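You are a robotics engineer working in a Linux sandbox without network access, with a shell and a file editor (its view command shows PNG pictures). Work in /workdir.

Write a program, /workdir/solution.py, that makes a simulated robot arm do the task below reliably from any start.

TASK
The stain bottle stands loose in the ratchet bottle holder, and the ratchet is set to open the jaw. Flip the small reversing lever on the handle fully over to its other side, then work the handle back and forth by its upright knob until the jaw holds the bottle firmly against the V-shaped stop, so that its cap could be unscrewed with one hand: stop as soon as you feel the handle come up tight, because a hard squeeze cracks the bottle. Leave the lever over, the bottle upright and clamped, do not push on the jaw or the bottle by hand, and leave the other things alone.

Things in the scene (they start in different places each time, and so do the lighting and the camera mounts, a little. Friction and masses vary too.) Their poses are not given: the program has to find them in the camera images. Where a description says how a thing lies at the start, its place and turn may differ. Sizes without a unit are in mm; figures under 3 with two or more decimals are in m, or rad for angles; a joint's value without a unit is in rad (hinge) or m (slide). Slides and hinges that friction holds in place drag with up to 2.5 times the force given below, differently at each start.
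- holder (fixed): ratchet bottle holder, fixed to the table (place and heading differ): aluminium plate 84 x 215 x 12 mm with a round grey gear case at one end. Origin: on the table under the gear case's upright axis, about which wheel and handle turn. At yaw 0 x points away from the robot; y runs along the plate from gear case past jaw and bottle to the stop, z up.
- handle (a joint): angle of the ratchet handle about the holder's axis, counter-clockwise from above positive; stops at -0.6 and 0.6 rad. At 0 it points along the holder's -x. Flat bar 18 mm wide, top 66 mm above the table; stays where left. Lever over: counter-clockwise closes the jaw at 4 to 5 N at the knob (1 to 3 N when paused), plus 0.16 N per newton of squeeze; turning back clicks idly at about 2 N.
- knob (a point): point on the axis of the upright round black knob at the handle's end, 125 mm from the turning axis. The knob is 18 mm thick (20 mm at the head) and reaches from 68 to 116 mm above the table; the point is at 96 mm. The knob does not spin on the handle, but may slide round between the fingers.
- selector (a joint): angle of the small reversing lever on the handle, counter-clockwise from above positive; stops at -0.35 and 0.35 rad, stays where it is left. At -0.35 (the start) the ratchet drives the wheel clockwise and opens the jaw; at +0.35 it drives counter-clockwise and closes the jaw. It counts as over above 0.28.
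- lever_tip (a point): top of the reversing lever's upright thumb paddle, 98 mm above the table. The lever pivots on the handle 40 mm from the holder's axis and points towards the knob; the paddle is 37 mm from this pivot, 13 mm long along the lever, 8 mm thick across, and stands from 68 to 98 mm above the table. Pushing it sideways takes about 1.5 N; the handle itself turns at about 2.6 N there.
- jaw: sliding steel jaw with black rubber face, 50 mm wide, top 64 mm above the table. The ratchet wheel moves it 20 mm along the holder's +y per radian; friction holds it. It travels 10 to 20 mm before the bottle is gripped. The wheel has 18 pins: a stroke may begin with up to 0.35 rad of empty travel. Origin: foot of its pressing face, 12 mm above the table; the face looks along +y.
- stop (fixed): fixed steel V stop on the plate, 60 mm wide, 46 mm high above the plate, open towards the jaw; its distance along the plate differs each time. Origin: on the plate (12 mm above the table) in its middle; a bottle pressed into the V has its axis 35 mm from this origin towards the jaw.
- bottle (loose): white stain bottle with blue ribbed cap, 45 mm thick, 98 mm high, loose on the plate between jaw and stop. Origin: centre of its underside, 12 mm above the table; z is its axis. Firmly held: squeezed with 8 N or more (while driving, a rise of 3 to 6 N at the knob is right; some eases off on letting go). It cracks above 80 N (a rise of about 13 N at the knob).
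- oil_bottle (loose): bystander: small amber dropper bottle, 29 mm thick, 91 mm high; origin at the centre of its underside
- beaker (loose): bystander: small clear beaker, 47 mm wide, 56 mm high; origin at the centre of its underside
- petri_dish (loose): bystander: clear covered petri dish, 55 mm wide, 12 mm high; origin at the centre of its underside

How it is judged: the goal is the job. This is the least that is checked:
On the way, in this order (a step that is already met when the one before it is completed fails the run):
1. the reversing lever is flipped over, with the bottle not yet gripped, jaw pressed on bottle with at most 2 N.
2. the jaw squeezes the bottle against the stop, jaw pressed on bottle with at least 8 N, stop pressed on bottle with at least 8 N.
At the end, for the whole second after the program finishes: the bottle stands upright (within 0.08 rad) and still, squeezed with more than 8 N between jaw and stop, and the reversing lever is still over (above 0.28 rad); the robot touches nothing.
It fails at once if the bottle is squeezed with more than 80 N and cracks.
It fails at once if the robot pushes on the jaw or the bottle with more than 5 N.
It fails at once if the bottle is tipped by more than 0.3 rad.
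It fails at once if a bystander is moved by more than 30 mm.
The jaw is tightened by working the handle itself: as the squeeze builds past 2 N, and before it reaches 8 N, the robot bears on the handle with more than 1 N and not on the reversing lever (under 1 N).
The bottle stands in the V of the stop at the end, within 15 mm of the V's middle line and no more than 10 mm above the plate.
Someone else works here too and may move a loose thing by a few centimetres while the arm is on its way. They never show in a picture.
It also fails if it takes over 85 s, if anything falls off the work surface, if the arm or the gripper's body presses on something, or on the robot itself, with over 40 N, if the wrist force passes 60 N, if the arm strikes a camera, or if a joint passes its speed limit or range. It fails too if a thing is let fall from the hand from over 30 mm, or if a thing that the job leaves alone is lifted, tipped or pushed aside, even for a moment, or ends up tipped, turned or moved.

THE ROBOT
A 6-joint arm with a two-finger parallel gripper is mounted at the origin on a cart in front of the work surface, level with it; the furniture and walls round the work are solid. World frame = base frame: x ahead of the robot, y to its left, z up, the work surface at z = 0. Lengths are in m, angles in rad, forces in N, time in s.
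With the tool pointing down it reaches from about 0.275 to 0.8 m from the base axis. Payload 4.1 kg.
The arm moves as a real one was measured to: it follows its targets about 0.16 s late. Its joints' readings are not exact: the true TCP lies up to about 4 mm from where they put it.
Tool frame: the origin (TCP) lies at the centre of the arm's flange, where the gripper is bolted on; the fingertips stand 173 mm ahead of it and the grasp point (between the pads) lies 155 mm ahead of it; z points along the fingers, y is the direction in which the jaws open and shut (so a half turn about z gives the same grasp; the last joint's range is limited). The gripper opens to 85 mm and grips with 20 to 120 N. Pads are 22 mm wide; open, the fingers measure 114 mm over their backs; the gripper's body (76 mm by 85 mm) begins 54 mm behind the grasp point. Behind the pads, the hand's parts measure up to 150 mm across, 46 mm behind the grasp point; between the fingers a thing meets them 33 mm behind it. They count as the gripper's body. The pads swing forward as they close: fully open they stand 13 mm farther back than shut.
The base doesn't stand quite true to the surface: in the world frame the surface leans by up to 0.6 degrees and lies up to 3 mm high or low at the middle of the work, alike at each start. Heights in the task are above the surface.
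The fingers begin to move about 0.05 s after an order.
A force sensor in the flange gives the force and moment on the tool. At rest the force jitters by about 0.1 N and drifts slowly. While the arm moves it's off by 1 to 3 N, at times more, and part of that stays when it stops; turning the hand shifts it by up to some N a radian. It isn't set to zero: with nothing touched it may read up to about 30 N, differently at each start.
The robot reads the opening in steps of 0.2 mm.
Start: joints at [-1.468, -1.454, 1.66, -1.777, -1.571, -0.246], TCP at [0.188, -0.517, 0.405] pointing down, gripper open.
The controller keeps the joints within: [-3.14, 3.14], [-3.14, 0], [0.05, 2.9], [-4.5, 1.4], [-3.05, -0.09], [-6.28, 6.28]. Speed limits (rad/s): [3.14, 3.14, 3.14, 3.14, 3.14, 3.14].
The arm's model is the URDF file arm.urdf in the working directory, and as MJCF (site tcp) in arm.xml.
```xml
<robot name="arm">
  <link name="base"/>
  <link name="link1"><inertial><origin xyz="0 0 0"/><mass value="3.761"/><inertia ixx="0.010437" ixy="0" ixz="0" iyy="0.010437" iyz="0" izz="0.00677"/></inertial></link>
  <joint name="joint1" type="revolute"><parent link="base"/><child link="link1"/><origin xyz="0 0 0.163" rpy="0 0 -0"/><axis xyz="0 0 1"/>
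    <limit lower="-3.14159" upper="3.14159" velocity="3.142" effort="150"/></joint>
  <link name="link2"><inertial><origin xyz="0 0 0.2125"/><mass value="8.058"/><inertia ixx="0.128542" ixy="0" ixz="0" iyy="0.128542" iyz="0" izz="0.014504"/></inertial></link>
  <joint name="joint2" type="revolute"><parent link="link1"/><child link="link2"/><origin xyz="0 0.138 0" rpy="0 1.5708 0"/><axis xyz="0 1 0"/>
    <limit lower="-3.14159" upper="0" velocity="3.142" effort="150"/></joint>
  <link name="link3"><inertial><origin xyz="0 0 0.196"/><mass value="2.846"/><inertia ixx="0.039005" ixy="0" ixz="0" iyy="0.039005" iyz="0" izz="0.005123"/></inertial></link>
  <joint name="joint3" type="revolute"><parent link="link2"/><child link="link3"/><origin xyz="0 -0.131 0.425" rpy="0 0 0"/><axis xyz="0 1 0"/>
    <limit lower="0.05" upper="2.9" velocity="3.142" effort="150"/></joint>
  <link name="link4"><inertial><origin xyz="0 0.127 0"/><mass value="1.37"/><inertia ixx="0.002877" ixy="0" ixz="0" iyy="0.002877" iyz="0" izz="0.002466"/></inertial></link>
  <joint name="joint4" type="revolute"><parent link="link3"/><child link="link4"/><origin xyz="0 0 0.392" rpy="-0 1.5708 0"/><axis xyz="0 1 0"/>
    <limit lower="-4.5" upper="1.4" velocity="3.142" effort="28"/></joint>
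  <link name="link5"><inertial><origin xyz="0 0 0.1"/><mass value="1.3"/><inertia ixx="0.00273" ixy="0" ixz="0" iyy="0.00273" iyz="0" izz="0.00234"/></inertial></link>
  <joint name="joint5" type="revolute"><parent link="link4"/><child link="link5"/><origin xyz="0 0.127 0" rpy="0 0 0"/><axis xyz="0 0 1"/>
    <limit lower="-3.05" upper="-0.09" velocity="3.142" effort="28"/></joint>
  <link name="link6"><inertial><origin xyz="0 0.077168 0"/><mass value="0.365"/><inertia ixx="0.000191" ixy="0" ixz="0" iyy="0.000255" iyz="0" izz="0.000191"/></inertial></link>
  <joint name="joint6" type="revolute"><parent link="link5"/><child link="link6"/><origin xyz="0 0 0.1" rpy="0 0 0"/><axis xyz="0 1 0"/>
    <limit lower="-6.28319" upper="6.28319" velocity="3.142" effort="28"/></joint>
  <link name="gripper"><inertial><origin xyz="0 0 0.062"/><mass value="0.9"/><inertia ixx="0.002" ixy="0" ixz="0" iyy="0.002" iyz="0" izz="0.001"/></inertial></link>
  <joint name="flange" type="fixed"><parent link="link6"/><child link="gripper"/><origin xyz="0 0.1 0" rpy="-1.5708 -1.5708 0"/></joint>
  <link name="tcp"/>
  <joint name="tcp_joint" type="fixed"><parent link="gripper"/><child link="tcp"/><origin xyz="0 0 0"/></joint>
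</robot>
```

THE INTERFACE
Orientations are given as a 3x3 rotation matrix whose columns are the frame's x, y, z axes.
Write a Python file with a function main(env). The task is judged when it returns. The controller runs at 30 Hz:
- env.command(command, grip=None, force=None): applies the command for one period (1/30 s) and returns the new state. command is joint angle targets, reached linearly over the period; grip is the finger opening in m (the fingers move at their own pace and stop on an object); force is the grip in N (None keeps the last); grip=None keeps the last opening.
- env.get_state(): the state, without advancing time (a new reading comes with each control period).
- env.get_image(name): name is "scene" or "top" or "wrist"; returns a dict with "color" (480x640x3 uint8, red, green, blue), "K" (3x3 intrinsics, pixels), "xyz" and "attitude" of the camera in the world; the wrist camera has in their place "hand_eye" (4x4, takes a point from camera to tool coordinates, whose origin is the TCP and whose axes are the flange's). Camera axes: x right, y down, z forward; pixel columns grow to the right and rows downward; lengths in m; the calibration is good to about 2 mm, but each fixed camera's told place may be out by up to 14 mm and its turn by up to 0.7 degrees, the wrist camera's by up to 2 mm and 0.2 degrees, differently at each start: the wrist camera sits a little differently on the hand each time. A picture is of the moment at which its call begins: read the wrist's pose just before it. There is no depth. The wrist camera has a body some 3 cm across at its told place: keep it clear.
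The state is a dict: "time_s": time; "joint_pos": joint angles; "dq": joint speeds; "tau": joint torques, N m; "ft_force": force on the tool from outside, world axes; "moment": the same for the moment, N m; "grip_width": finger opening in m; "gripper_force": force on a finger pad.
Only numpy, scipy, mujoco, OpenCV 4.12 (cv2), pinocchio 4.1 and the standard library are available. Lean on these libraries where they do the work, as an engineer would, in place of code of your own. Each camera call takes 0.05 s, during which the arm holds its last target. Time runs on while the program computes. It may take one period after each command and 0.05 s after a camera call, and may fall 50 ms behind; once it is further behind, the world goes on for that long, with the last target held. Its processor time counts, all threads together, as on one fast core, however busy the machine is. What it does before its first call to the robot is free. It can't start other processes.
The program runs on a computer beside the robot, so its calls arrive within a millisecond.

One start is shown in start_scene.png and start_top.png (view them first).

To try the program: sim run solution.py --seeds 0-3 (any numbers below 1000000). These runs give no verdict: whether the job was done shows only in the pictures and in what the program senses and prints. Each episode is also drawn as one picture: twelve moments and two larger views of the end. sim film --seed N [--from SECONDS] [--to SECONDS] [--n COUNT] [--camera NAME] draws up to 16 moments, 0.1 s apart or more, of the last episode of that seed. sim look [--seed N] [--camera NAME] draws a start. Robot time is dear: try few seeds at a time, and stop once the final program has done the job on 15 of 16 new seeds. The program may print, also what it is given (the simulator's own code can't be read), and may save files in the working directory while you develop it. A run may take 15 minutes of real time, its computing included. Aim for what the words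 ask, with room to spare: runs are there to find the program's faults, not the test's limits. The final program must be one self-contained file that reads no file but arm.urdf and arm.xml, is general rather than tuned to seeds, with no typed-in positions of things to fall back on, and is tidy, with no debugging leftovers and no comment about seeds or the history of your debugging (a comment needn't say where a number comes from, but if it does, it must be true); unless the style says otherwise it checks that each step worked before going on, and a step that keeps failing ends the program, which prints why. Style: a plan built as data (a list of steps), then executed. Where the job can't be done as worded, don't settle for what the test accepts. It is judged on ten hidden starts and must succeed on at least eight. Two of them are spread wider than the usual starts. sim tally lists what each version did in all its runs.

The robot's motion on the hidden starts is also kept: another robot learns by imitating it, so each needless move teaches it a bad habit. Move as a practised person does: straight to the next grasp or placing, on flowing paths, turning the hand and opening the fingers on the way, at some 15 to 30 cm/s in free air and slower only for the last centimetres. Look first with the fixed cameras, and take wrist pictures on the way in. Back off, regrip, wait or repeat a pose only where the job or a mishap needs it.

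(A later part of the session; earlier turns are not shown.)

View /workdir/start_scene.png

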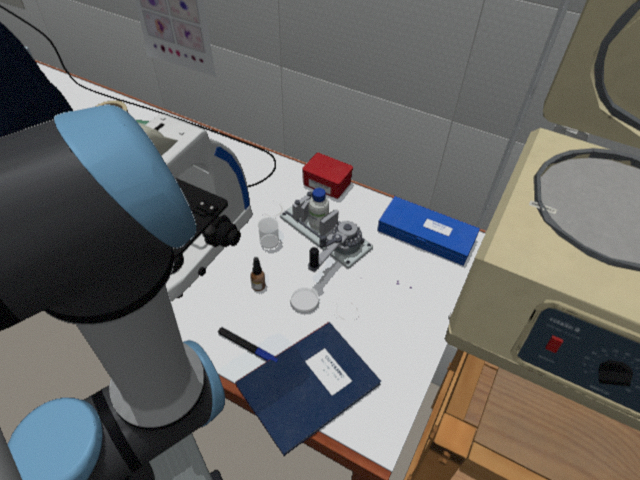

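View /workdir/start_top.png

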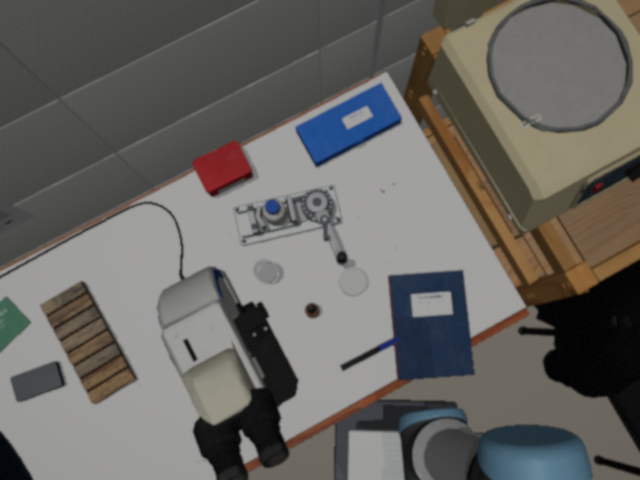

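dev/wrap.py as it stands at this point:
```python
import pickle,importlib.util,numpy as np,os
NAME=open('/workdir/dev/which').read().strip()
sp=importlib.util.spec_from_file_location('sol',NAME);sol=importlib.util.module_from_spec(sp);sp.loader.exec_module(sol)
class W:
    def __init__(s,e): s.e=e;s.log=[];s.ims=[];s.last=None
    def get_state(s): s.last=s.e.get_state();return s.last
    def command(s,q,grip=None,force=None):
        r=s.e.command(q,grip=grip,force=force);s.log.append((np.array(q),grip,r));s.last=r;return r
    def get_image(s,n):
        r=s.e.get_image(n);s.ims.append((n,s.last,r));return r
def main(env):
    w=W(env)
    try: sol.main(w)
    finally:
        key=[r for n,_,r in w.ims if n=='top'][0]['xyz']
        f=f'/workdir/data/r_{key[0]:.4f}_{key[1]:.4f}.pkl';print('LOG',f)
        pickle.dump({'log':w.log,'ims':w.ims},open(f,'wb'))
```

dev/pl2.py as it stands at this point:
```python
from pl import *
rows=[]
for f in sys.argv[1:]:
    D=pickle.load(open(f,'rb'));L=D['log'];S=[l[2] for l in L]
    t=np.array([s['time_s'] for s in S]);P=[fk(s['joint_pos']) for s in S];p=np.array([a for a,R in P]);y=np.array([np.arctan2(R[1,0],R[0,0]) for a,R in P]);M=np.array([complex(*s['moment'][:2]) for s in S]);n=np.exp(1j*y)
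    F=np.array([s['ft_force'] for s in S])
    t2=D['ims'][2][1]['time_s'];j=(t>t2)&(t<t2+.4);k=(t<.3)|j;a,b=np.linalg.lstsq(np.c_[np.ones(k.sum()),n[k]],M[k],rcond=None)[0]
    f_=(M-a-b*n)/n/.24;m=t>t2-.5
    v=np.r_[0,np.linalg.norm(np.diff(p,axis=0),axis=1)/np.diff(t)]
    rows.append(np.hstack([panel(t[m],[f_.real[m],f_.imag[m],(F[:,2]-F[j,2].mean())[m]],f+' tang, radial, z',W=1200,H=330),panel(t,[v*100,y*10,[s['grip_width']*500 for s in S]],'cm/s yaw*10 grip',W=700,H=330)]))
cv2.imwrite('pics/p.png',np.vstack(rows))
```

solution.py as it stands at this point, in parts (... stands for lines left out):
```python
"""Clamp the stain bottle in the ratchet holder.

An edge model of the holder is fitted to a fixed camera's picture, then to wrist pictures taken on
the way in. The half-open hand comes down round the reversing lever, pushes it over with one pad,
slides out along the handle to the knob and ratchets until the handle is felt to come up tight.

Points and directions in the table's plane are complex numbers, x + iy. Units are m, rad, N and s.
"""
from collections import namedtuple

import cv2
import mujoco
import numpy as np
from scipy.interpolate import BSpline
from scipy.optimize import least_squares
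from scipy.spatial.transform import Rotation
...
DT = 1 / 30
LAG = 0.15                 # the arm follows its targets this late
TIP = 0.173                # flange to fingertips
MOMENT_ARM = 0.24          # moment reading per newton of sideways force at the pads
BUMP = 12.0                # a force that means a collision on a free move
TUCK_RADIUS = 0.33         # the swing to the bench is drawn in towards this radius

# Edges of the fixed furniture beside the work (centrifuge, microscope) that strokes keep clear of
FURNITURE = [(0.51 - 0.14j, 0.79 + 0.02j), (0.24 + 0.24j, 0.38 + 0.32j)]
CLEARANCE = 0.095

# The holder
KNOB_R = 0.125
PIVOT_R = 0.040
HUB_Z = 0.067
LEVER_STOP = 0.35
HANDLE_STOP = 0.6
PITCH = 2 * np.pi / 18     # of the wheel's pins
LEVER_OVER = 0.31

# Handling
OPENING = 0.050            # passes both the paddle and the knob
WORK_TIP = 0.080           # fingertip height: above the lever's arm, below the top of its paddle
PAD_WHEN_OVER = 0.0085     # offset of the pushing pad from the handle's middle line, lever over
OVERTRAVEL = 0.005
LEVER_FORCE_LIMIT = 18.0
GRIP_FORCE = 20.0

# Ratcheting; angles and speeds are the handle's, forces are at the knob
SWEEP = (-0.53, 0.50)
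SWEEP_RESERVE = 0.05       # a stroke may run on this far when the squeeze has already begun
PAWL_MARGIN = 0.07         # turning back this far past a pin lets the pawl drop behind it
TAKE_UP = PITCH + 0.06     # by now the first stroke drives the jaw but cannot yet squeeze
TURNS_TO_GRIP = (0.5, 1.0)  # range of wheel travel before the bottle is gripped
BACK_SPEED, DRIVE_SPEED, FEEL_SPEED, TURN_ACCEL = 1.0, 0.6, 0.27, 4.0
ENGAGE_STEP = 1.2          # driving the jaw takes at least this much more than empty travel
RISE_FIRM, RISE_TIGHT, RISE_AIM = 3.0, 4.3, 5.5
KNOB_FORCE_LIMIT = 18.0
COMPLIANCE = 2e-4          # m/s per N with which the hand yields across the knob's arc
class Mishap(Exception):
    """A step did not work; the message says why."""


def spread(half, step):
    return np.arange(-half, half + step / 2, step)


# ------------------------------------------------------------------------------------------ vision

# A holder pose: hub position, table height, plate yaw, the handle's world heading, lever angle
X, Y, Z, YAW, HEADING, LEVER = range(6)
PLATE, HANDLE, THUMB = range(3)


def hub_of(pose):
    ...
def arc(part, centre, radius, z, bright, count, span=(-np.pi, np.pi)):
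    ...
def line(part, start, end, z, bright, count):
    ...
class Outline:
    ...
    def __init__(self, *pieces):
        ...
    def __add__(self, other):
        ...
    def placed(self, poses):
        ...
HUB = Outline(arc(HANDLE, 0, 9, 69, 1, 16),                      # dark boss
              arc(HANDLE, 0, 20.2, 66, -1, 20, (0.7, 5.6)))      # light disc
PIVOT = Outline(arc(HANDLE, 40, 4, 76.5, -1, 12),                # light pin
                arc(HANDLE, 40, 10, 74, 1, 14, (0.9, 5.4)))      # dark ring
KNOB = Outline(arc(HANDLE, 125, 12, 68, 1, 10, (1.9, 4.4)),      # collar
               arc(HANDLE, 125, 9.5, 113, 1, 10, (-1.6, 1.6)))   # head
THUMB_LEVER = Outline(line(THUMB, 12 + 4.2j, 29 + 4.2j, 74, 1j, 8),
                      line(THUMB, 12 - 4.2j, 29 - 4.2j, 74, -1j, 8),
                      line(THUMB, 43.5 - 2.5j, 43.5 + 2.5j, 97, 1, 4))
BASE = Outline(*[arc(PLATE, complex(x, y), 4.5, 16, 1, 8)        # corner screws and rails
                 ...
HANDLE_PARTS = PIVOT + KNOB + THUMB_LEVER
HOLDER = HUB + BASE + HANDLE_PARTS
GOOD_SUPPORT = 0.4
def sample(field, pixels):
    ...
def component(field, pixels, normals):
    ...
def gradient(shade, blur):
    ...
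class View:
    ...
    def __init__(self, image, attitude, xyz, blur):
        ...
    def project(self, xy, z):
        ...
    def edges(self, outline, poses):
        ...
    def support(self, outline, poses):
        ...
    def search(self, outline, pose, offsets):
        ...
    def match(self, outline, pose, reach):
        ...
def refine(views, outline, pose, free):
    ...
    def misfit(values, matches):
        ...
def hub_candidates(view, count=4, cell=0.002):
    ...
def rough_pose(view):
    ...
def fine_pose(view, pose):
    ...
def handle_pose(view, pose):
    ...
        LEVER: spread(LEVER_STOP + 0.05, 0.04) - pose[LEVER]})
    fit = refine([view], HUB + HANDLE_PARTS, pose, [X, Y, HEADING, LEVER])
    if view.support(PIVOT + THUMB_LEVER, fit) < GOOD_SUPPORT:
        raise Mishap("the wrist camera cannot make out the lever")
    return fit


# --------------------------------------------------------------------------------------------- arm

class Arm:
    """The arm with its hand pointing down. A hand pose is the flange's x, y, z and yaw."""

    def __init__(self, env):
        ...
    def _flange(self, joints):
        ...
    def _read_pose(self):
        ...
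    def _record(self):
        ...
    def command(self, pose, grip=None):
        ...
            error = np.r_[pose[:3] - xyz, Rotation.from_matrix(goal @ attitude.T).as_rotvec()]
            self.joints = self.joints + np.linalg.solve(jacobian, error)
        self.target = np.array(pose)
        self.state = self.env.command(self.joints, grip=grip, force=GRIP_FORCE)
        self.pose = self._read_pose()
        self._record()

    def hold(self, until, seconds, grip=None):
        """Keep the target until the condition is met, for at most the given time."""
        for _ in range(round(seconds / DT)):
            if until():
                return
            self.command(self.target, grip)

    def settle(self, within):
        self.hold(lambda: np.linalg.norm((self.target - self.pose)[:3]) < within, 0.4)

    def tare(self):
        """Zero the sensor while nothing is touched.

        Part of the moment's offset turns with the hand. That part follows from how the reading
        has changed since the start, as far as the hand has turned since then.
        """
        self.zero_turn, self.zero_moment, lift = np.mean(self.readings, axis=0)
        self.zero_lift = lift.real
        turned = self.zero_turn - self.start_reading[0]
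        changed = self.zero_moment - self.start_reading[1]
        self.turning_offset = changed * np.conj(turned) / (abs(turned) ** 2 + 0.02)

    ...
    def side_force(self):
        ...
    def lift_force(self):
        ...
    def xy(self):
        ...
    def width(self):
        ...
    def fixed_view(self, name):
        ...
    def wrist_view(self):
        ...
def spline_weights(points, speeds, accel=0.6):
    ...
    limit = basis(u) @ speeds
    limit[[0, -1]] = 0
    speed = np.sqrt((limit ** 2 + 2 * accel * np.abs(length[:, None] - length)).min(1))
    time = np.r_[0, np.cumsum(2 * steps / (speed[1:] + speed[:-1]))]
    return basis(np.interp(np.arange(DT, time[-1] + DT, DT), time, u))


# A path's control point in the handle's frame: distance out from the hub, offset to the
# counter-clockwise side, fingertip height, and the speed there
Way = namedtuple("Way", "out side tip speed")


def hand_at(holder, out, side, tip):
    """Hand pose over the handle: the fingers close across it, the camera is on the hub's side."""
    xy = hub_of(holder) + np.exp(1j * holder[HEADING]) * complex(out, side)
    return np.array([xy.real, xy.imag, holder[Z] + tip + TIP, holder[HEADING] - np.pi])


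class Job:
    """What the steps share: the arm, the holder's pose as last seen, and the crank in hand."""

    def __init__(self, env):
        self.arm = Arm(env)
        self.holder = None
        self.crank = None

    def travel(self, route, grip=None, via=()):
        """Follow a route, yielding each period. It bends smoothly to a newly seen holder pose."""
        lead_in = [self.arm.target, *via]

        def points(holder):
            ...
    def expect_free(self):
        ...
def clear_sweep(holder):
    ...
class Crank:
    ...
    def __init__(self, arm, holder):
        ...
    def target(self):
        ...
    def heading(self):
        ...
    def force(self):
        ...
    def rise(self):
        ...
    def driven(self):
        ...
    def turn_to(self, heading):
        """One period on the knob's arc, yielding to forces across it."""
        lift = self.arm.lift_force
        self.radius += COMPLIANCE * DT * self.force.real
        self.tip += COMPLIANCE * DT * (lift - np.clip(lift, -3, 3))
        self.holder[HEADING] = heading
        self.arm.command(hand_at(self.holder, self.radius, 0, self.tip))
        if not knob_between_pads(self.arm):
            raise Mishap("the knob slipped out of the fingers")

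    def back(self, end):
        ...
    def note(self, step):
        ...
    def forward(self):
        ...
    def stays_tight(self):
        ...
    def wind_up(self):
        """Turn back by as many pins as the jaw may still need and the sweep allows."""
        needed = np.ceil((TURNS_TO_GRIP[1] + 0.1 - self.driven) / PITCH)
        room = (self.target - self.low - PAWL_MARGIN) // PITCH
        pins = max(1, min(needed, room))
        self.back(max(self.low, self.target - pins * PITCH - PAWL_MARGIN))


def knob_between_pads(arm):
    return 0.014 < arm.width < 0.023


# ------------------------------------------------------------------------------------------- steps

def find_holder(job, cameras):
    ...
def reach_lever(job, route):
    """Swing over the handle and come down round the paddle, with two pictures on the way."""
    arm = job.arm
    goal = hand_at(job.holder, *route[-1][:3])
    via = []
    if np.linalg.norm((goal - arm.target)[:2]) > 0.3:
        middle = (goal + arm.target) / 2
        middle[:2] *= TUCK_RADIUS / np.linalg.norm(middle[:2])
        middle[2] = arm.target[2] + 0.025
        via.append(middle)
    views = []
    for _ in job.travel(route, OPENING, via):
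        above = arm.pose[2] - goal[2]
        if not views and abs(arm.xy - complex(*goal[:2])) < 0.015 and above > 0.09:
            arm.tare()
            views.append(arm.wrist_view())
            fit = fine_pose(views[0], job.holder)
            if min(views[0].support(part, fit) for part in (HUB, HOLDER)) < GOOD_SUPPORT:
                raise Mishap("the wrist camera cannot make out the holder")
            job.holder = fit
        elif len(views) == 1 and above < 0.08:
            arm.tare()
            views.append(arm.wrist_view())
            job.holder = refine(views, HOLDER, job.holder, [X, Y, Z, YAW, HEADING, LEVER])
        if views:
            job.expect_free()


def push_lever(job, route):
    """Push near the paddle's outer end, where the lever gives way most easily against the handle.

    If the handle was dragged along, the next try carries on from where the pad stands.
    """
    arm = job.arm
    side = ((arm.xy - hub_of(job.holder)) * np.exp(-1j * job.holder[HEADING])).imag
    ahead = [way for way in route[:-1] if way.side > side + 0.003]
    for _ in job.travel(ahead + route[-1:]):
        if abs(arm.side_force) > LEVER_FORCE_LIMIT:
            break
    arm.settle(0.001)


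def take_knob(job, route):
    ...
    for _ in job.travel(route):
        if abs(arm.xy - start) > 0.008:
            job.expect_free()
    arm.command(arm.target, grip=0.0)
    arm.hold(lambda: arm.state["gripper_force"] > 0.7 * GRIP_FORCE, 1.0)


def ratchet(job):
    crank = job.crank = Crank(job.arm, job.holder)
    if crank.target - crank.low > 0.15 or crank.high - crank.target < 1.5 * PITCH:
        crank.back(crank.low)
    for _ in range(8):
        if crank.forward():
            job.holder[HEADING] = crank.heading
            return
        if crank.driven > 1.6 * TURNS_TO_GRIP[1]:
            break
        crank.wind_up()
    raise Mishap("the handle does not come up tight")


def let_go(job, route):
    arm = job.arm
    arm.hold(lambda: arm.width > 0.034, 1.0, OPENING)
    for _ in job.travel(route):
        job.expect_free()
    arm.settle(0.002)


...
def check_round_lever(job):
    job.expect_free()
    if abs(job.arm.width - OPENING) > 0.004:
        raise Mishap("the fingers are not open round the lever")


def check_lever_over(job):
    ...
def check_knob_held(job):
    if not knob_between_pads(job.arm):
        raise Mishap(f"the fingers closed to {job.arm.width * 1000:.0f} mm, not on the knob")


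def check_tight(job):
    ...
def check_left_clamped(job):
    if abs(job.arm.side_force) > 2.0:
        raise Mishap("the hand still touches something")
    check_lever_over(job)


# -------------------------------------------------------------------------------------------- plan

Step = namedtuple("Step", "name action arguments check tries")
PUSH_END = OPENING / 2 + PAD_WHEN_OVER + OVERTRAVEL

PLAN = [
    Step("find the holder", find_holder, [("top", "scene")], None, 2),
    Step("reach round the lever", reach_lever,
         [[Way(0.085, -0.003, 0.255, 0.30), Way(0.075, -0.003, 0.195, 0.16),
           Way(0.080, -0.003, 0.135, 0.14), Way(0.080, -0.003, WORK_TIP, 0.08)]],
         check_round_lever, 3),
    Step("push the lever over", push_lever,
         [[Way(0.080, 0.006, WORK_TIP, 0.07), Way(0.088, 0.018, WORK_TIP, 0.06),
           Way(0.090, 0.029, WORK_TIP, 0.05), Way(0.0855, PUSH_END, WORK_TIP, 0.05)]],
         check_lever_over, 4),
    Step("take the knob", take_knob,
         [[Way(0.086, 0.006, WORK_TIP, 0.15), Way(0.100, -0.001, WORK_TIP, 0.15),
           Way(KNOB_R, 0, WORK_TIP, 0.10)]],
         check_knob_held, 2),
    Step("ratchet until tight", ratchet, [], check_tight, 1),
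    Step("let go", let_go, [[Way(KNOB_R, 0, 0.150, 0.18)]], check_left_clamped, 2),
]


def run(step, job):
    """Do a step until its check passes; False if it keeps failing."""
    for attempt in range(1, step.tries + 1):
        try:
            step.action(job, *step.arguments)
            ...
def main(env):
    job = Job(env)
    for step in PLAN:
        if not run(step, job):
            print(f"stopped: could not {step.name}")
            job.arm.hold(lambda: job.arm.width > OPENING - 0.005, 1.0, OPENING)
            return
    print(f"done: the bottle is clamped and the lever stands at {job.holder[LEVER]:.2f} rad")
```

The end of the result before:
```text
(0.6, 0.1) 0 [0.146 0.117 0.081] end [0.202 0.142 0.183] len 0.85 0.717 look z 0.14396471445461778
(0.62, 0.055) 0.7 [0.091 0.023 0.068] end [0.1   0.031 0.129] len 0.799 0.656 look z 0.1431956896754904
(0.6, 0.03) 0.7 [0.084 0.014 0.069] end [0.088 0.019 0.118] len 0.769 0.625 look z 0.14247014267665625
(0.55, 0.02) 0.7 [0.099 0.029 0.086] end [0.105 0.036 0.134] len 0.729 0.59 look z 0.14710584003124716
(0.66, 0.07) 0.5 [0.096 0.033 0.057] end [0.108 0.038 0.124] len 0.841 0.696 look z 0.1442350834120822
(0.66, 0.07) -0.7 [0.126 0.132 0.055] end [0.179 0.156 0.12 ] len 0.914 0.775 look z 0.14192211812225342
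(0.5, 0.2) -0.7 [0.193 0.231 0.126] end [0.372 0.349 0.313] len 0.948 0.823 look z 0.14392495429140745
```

```bash
cd /workdir; echo /workdir/solution.py > dev/which; sim run dev/wrap.py --seeds 10-17 | tee out.txt; python3 dev/pl2.py $(grep LOG out.txt | awk '{print $2}' | head -4); cp pics/p.png pics/p1.png;  python3 dev/pl2.py $(grep LOG out.txt | awk '{print $2}' | tail -4)
```

View /workdir/pics/p1.png

View /workdir/pics/p.png

```text
seed 10: ran (11.75 s)
  peaks (forces smoothed over 0.04 s; joint_speed as a share of its limit): {'wrist_N': 9.8, 'joint_speed': 0.38}
  printed:
    tight after 0.65 rad of the wheel: 5.4 N more than the 4.4 N of driving the jaw
    done: the bottle is clamped and the lever stands at 0.34 rad
    LOG /workdir/data/r_0.2771_0.2120.pkl
seed 11: ran (14.24 s, 0.06 s of it while the program computed)
  peaks (forces smoothed over 0.04 s; joint_speed as a share of its limit): {'wrist_N': 16.17, 'joint_speed': 0.4}
  printed:
    tight after 1.06 rad of the wheel: 5.7 N more than the 5.2 N of driving the jaw
    done: the bottle is clamped and the lever stands at 0.34 rad
    LOG /workdir/data/r_0.2606_0.2189.pkl
seed 12: ran (12.38 s, 0.15 s of it while the program computed)
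  peaks (forces smoothed over 0.04 s; joint_speed as a share of its limit): {'wrist_N': 10.17, 'joint_speed': 0.36}
  printed:
    push the lever over, try 1 of 4: the lever stands at 0.29 rad
    tight after 0.66 rad of the wheel: 5.6 N more than the 4.4 N of driving the jaw
    done: the bottle is clamped and the lever stands at 0.34 rad
    LOG /workdir/data/r_0.2643_0.2137.pkl
seed 13: ran (14.75 s, 0.2 s of it while the program computed)
  peaks (forces smoothed over 0.04 s; joint_speed as a share of its limit): {'wrist_N': 14.26, 'joint_speed': 0.38}
  printed:
    tight after 1.06 rad of the wheel: 5.2 N more than the 5.5 N of driving the jaw
    done: the bottle is clamped and the lever stands at 0.34 rad
    LOG /workdir/data/r_0.2876_0.2093.pkl
seed 14: ran (14.89 s, 0.12 s of it while the program computed)
  peaks (forces smoothed over 0.04 s; joint_speed as a share of its limit): {'wrist_N': 11.84, 'joint_speed': 0.41}
  printed:
    push the lever over, try 1 of 4: the lever stands at 0.13 rad
    push the lever over, try 2 of 4: the lever stands at 0.18 rad
    push the lever over, try 3 of 4: the lever stands at 0.23 rad
    tight after 0.84 rad of the wheel: 5.6 N more than the 4.9 N of driving the jaw
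    done: the bottle is clamped and the lever stands at 0.34 rad
    LOG /workdir/data/r_0.2626_0.2234.pkl
seed 15: ran (12.72 s)
  peaks (forces smoothed over 0.04 s; joint_speed as a share of its limit): {'wrist_N': 10.51, 'joint_speed': 0.38}
  printed:
    tight after 0.67 rad of the wheel: 5.2 N more than the 4.6 N of driving the jaw
    done: the bottle is clamped and the lever stands at 0.34 rad
    LOG /workdir/data/r_0.2720_0.2040.pkl
seed 16: ran (11.87 s, 0.1 s of it while the program computed)
  peaks (forces smoothed over 0.04 s; joint_speed as a share of its limit): {'wrist_N': 9.75, 'joint_speed': 0.36}
  printed:
    push the lever over, try 1 of 4: the lever stands at 0.31 rad
    tight after 0.54 rad of the wheel: 4.4 N more than the 4.9 N of driving the jaw
    done: the bottle is clamped and the lever stands at 0.34 rad
    LOG /workdir/data/r_0.2555_0.2155.pkl
seed 17: ran (12.2 s, 0.08 s of it while the program computed)
  peaks (forces smoothed over 0.04 s; joint_speed as a share of its limit): {'wrist_N': 11.34, 'joint_speed': 0.32}
  printed:
    tight after 0.75 rad of the wheel: 5.4 N more than the 5.7 N of driving the jaw
    done: the bottle is clamped and the lever stands at 0.34 rad
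    LOG /workdir/data/r_0.2802_0.2316.pkl
seed 10 drawn, picture: /workdir/pics/film_28_10.png
seed 11 drawn, picture: /workdir/pics/film_28_11.png
seed 12 drawn, picture: /workdir/pics/film_28_12.png
seed 13 drawn, picture: /workdir/pics/film_28_13.png
seed 14 drawn, picture: /workdir/pics/film_28_14.png
seed 15 drawn, picture: /workdir/pics/film_28_15.png
seed 16 drawn, picture: /workdir/pics/film_28_16.png
seed 17 drawn, picture: /workdir/pics/film_28_17.png
8 run
```

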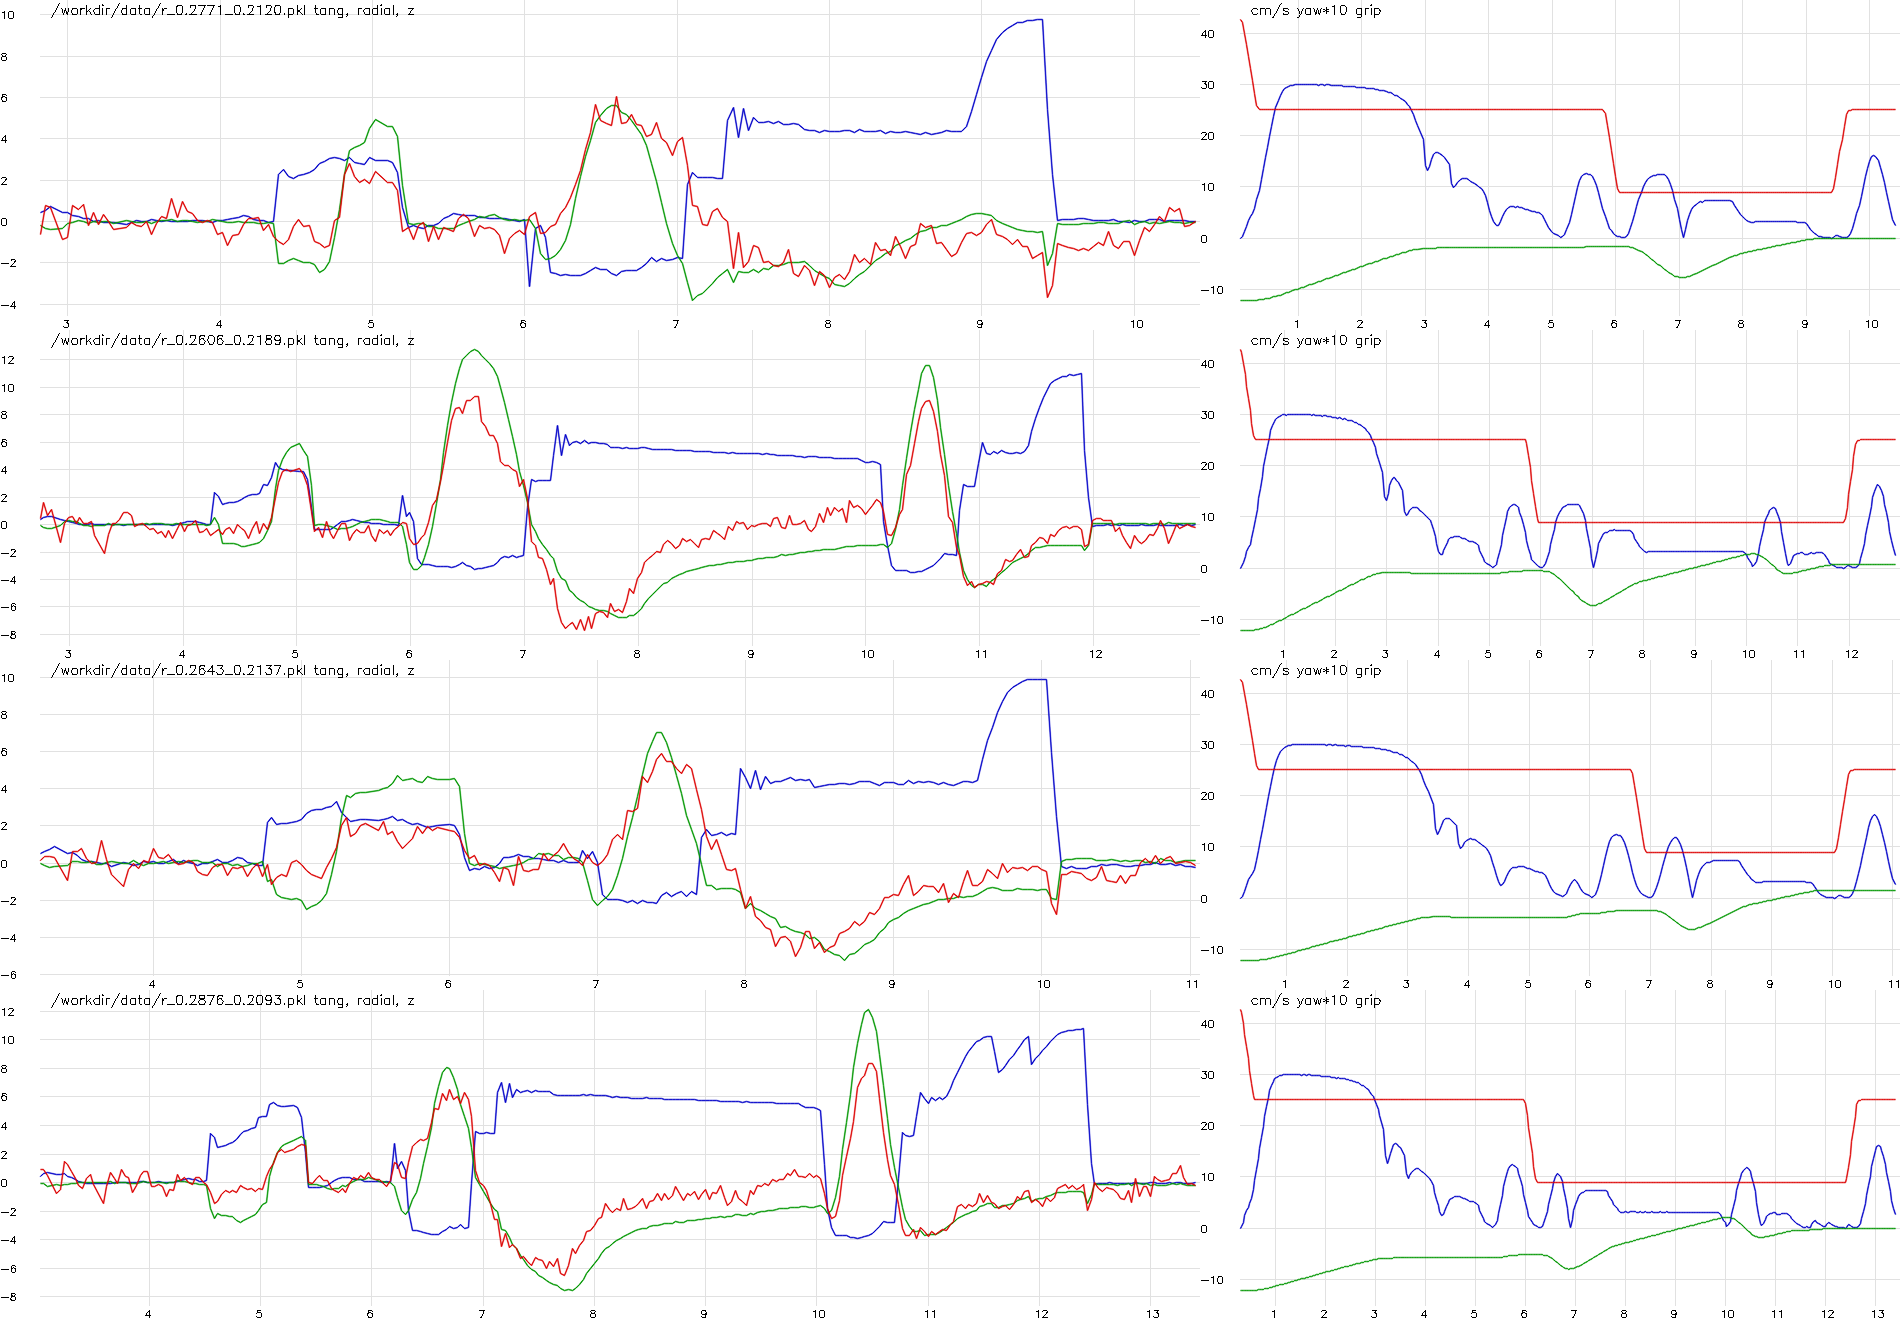

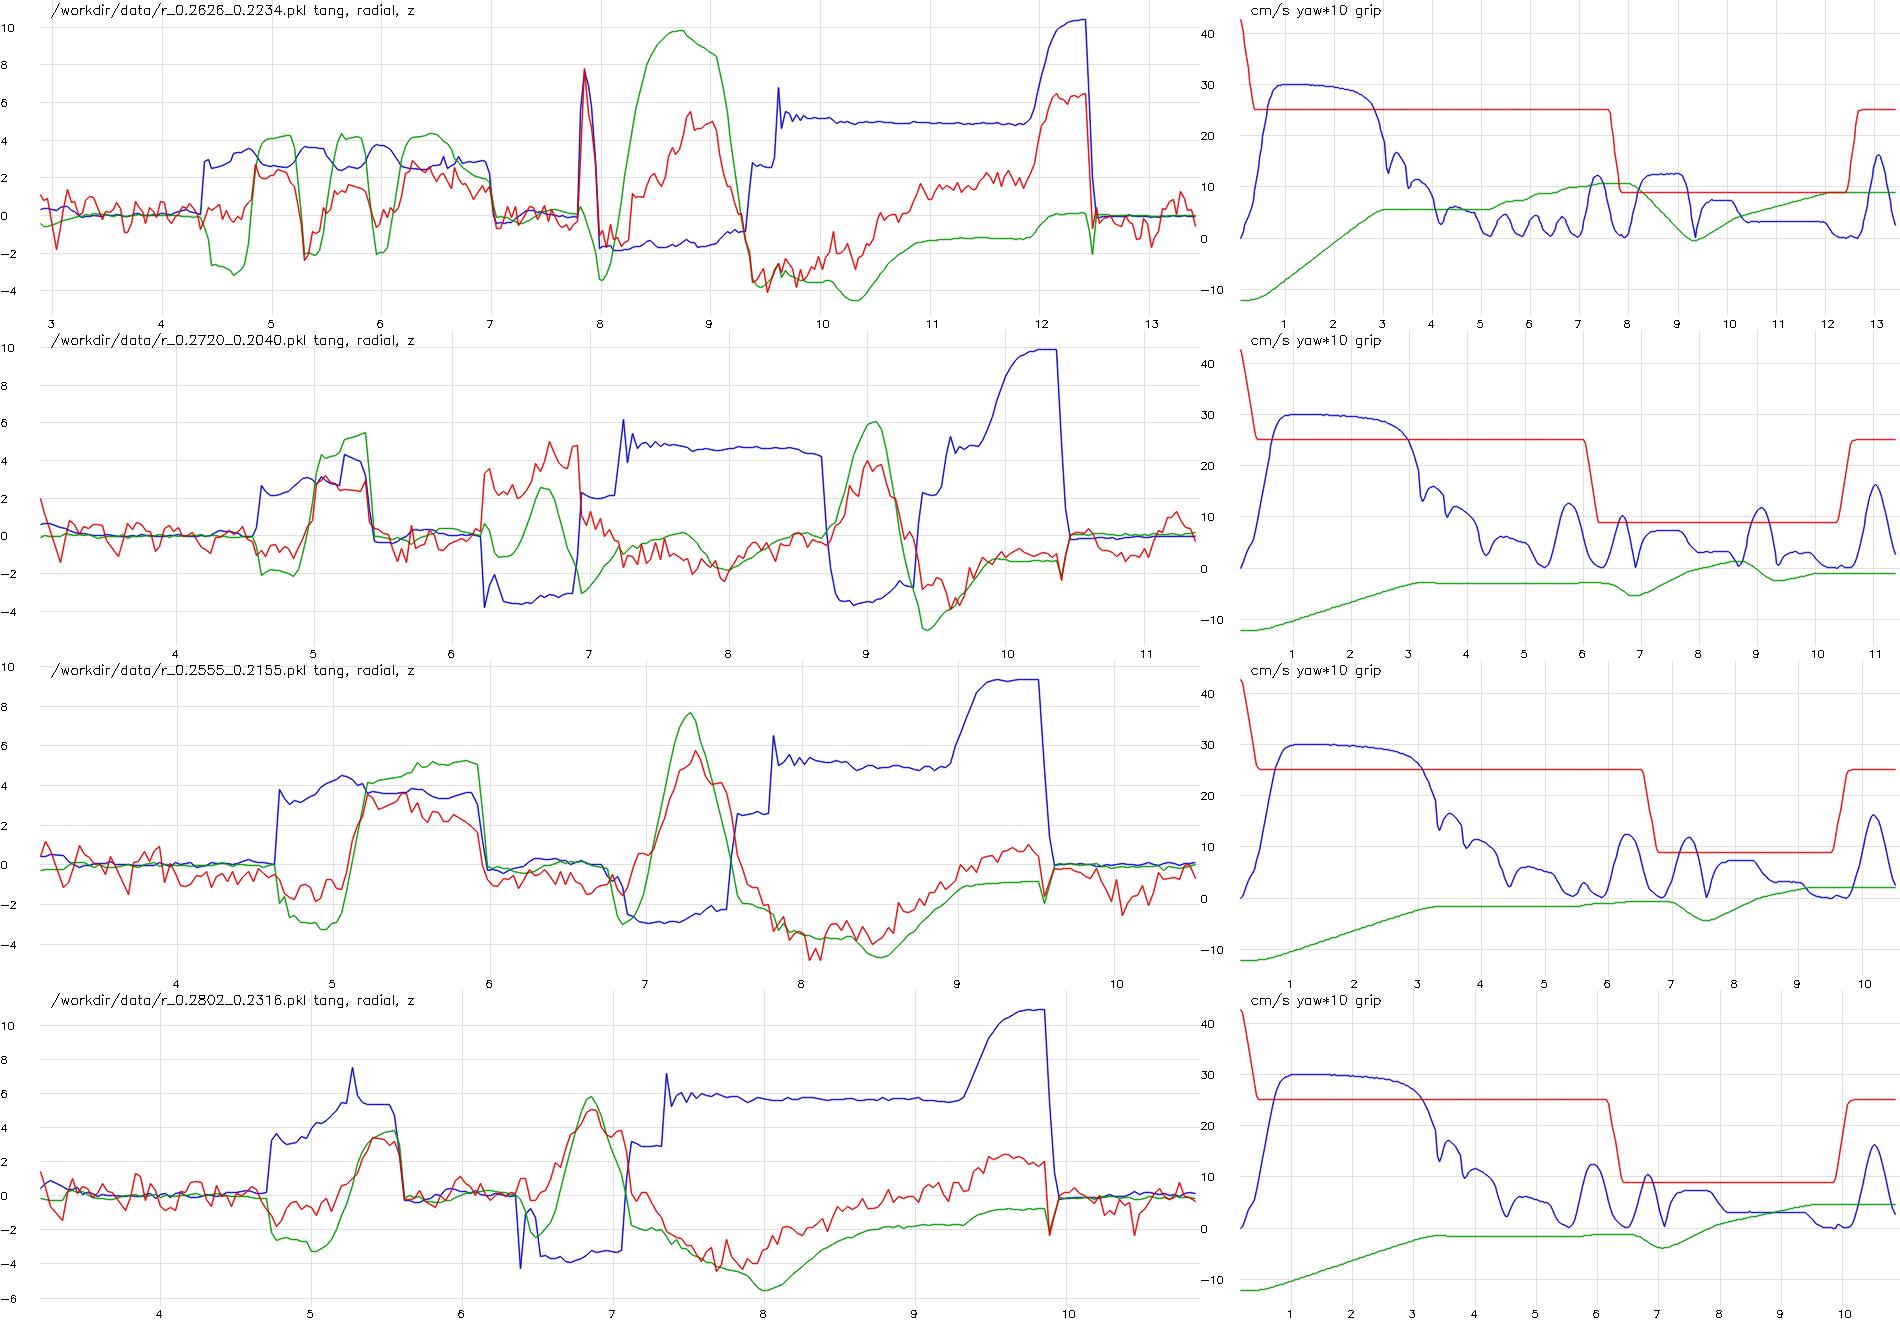

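```bash
cd /workdir; cp solution.py dev/push_version.py; python3 - <<'E'
s=open('solution.py').read()
def rep(a,b):
    global s
    assert s.count(a)==1,a
    s=s.replace(a,b)
def between(a,b,new):
    global s
    i=s.index(a);j=s.index(b,i);s=s[:i]+new+s[j:]
rep('''the way in. The half-open hand comes down round the reversing lever, pushes it over with one pad,
slides out along the handle to the knob and ratchets until the handle is felt to come up tight.''','''the way in. The hand pinches the reversing lever's paddle and turns it over, slides out along the
handle to the knob, and ratchets until the handle is felt to come up tight.''')
rep('PIVOT_R = 0.040\n','PIVOT_R = 0.040\nPADDLE_R = 0.037\n')
between('# Handling','# Ratcheting','''# Handling
PADDLE_OPENING = 0.032
KNOB_OPENING = 0.050       # wide enough to slide from the paddle to the knob
PADDLE_WIDTHS = (0.005, 0.012)
KNOB_WIDTHS = (0.014, 0.023)
WORK_TIP = 0.082           # fingertip height: above the lever's arm, below the top of its paddle
OVERTURN = 0.08            # the hand turns this far past the lever's stop to seat it
LEVER_FORCE_LIMIT = 28.0
GRIP_FORCE = 20.0

''')
between("# A path's control point",'class Job','''# A path's control point in the handle's frame: distance out from the hub, offset to the
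# counter-clockwise side, fingertip height, turn of the hand, and the speed there
Way = namedtuple("Way", "out side tip turn speed")


def at_paddle(angle, tip, speed):
    """The hand in line with the lever, over its paddle, when the lever is at the given angle."""
    paddle = PIVOT_R + PADDLE_R * np.exp(1j * angle)
    return Way(paddle.real, paddle.imag, tip, angle, speed)


def hand_at(holder, out, side, tip, turn=0.0):
    """Hand pose over the handle: the fingers close across it, the camera is on the hub's side."""
    xy = hub_of(holder) + np.exp(1j * holder[HEADING]) * complex(out, side)
    return np.array([xy.real, xy.imag, holder[Z] + tip + TIP, holder[HEADING] + turn - np.pi])


''')
s=s.replace('*way[:3]','*way[:4]').replace('*route[-1][:3]','*route[-1][:4]')
rep('''    def tare(self):''','''    def open(self, opening, enough):
        """Start opening the fingers and wait only until they are wide enough."""
        self.command(self.target, opening)
        self.hold(lambda: self.width > enough, 1.0)

    def close(self):
        self.command(self.target, 0.0)
        self.hold(lambda: self.state["gripper_force"] > 0.7 * GRIP_FORCE, 1.0)

    def holds(self, widths):
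        return widths[0] < self.width < widths[1]

    def tare(self):''')
between('def knob_between_pads','# ---------','')
rep('if not knob_between_pads(self.arm):','if not self.arm.holds(KNOB_WIDTHS):')
rep('job.travel(route, OPENING, via)','job.travel(route, PADDLE_OPENING, via)')
between('def push_lever','def ratchet','''def flip_lever(job, end):
    """Pinch the paddle and turn it about its pivot; a mere push may turn the handle instead."""
    arm = job.arm
    route = [at_paddle(angle, WORK_TIP, 0.05) for angle in np.linspace(job.holder[LEVER], end, 8)]
    if np.linalg.norm((hand_at(job.holder, *route[0][:4]) - arm.target)[:3]) > 0.002:
        for _ in job.travel(route[:1]):
            job.expect_free()
    arm.close()
    if arm.holds(PADDLE_WIDTHS):
        for _ in job.travel(route[1:]):
            if abs(arm.side_force) > LEVER_FORCE_LIMIT:
                break
        arm.settle(0.001)
    arm.open(KNOB_OPENING, enough=0.018)


def take_knob(job, route):
    arm = job.arm
    if arm.state["gripper_force"] > 1.0:
        arm.open(KNOB_OPENING, enough=0.04)
        job.holder = handle_pose(arm.wrist_view(), job.holder)
        route = route[-1:]
    for _ in job.travel(route):
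        job.expect_free()
    arm.command(arm.target, 0.0)
    arm.hold(lambda: arm.width < 0.036, 0.5)
    if arm.state["gripper_force"] < 0.3:
        arm.tare()
    arm.close()


''')
rep('    arm.hold(lambda: arm.width > 0.034, 1.0, OPENING)\n','    arm.open(KNOB_OPENING, enough=0.034)\n')
rep('abs(job.arm.width - OPENING)','abs(job.arm.width - PADDLE_OPENING)')
rep('if not knob_between_pads(job.arm):','if not job.arm.holds(KNOB_WIDTHS):')
between('PUSH_END = ','def run(','''
PLAN = [
    Step("find the holder", find_holder, [("top", "scene")], None, 2),
    Step("reach round the lever", reach_lever,
         [[Way(0.085, -0.013, 0.255, -LEVER_STOP, 0.30), at_paddle(-LEVER_STOP, 0.195, 0.16),
           at_paddle(-LEVER_STOP, 0.135, 0.14), at_paddle(-LEVER_STOP, WORK_TIP, 0.08)]],
         check_round_lever, 3),
    Step("flip the lever", flip_lever, [LEVER_STOP + OVERTURN], check_lever_over, 3),
    Step("take the knob", take_knob,
         [[Way(0.082, 0.004, WORK_TIP, 0.2, 0.10), Way(0.100, 0, WORK_TIP, 0, 0.15),
           Way(KNOB_R, 0, WORK_TIP, 0, 0.10)]],
         check_knob_held, 2),
    Step("ratchet until tight", ratchet, [], check_tight, 1),
    Step("let go", let_go, [[Way(KNOB_R, 0, 0.150, 0, 0.18)]], check_left_clamped, 2),
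]


''')
rep('job.arm.hold(lambda: job.arm.width > OPENING - 0.005, 1.0, OPENING)','job.arm.open(KNOB_OPENING, enough=0.04)')
rep('''    def hold(self, until, seconds, grip=None):''','''    def hold(self, until, seconds):''')
rep('self.command(self.target, grip)','self.command(self.target)')
open('solution.py','w').write(s)
E
grep -n "OPENING" solution.py; sim run dev/wrap.py --seeds 14,12,5 | tee out.txt; python3 dev/pl2.py $(grep LOG out.txt | awk '{print $2}' | head -4)
```

View /workdir/pics/p.png

```text
43:PADDLE_OPENING = 0.032
44:KNOB_OPENING = 0.050       # wide enough to slide from the paddle to the knob
571:    for _ in job.travel(route, PADDLE_OPENING, via):
601:    arm.open(KNOB_OPENING, enough=0.018)
607:        arm.open(KNOB_OPENING, enough=0.04)
635:    arm.open(KNOB_OPENING, enough=0.034)
645:    if abs(job.arm.width - PADDLE_OPENING) > 0.004:
712:            job.arm.open(KNOB_OPENING, enough=0.04)
seed 14: ran (12.68 s)
  peaks (forces smoothed over 0.04 s; joint_speed as a share of its limit): {'wrist_N': 15.63, 'joint_speed': 0.45}
  printed:
    tight after 0.84 rad of the wheel: 5.8 N more than the 4.0 N of driving the jaw
    done: the bottle is clamped and the lever stands at 0.34 rad
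    LOG /workdir/data/r_0.2626_0.2234.pkl
seed 12: ran (11.85 s)
  peaks (forces smoothed over 0.04 s; joint_speed as a share of its limit): {'wrist_N': 14.06, 'joint_speed': 0.45}
  printed:
    tight after 0.66 rad of the wheel: 5.7 N more than the 3.6 N of driving the jaw
    done: the bottle is clamped and the lever stands at 0.34 rad
    LOG /workdir/data/r_0.2643_0.2137.pkl
seed 5: ran (14.52 s)
  peaks (forces smoothed over 0.04 s; joint_speed as a share of its limit): {'wrist_N': 12.72, 'joint_speed': 0.45}
  printed:
    tight after 1.05 rad of the wheel: 5.3 N more than the 6.3 N of driving the jaw
    done: the bottle is clamped and the lever stands at 0.34 rad
    LOG /workdir/data/r_0.2639_0.2205.pkl
seed 5 drawn, picture: /workdir/pics/film_31_5.png
seed 12 drawn, picture: /workdir/pics/film_31_12.png
seed 14 drawn, picture: /workdir/pics/film_31_14.png
3 run
```

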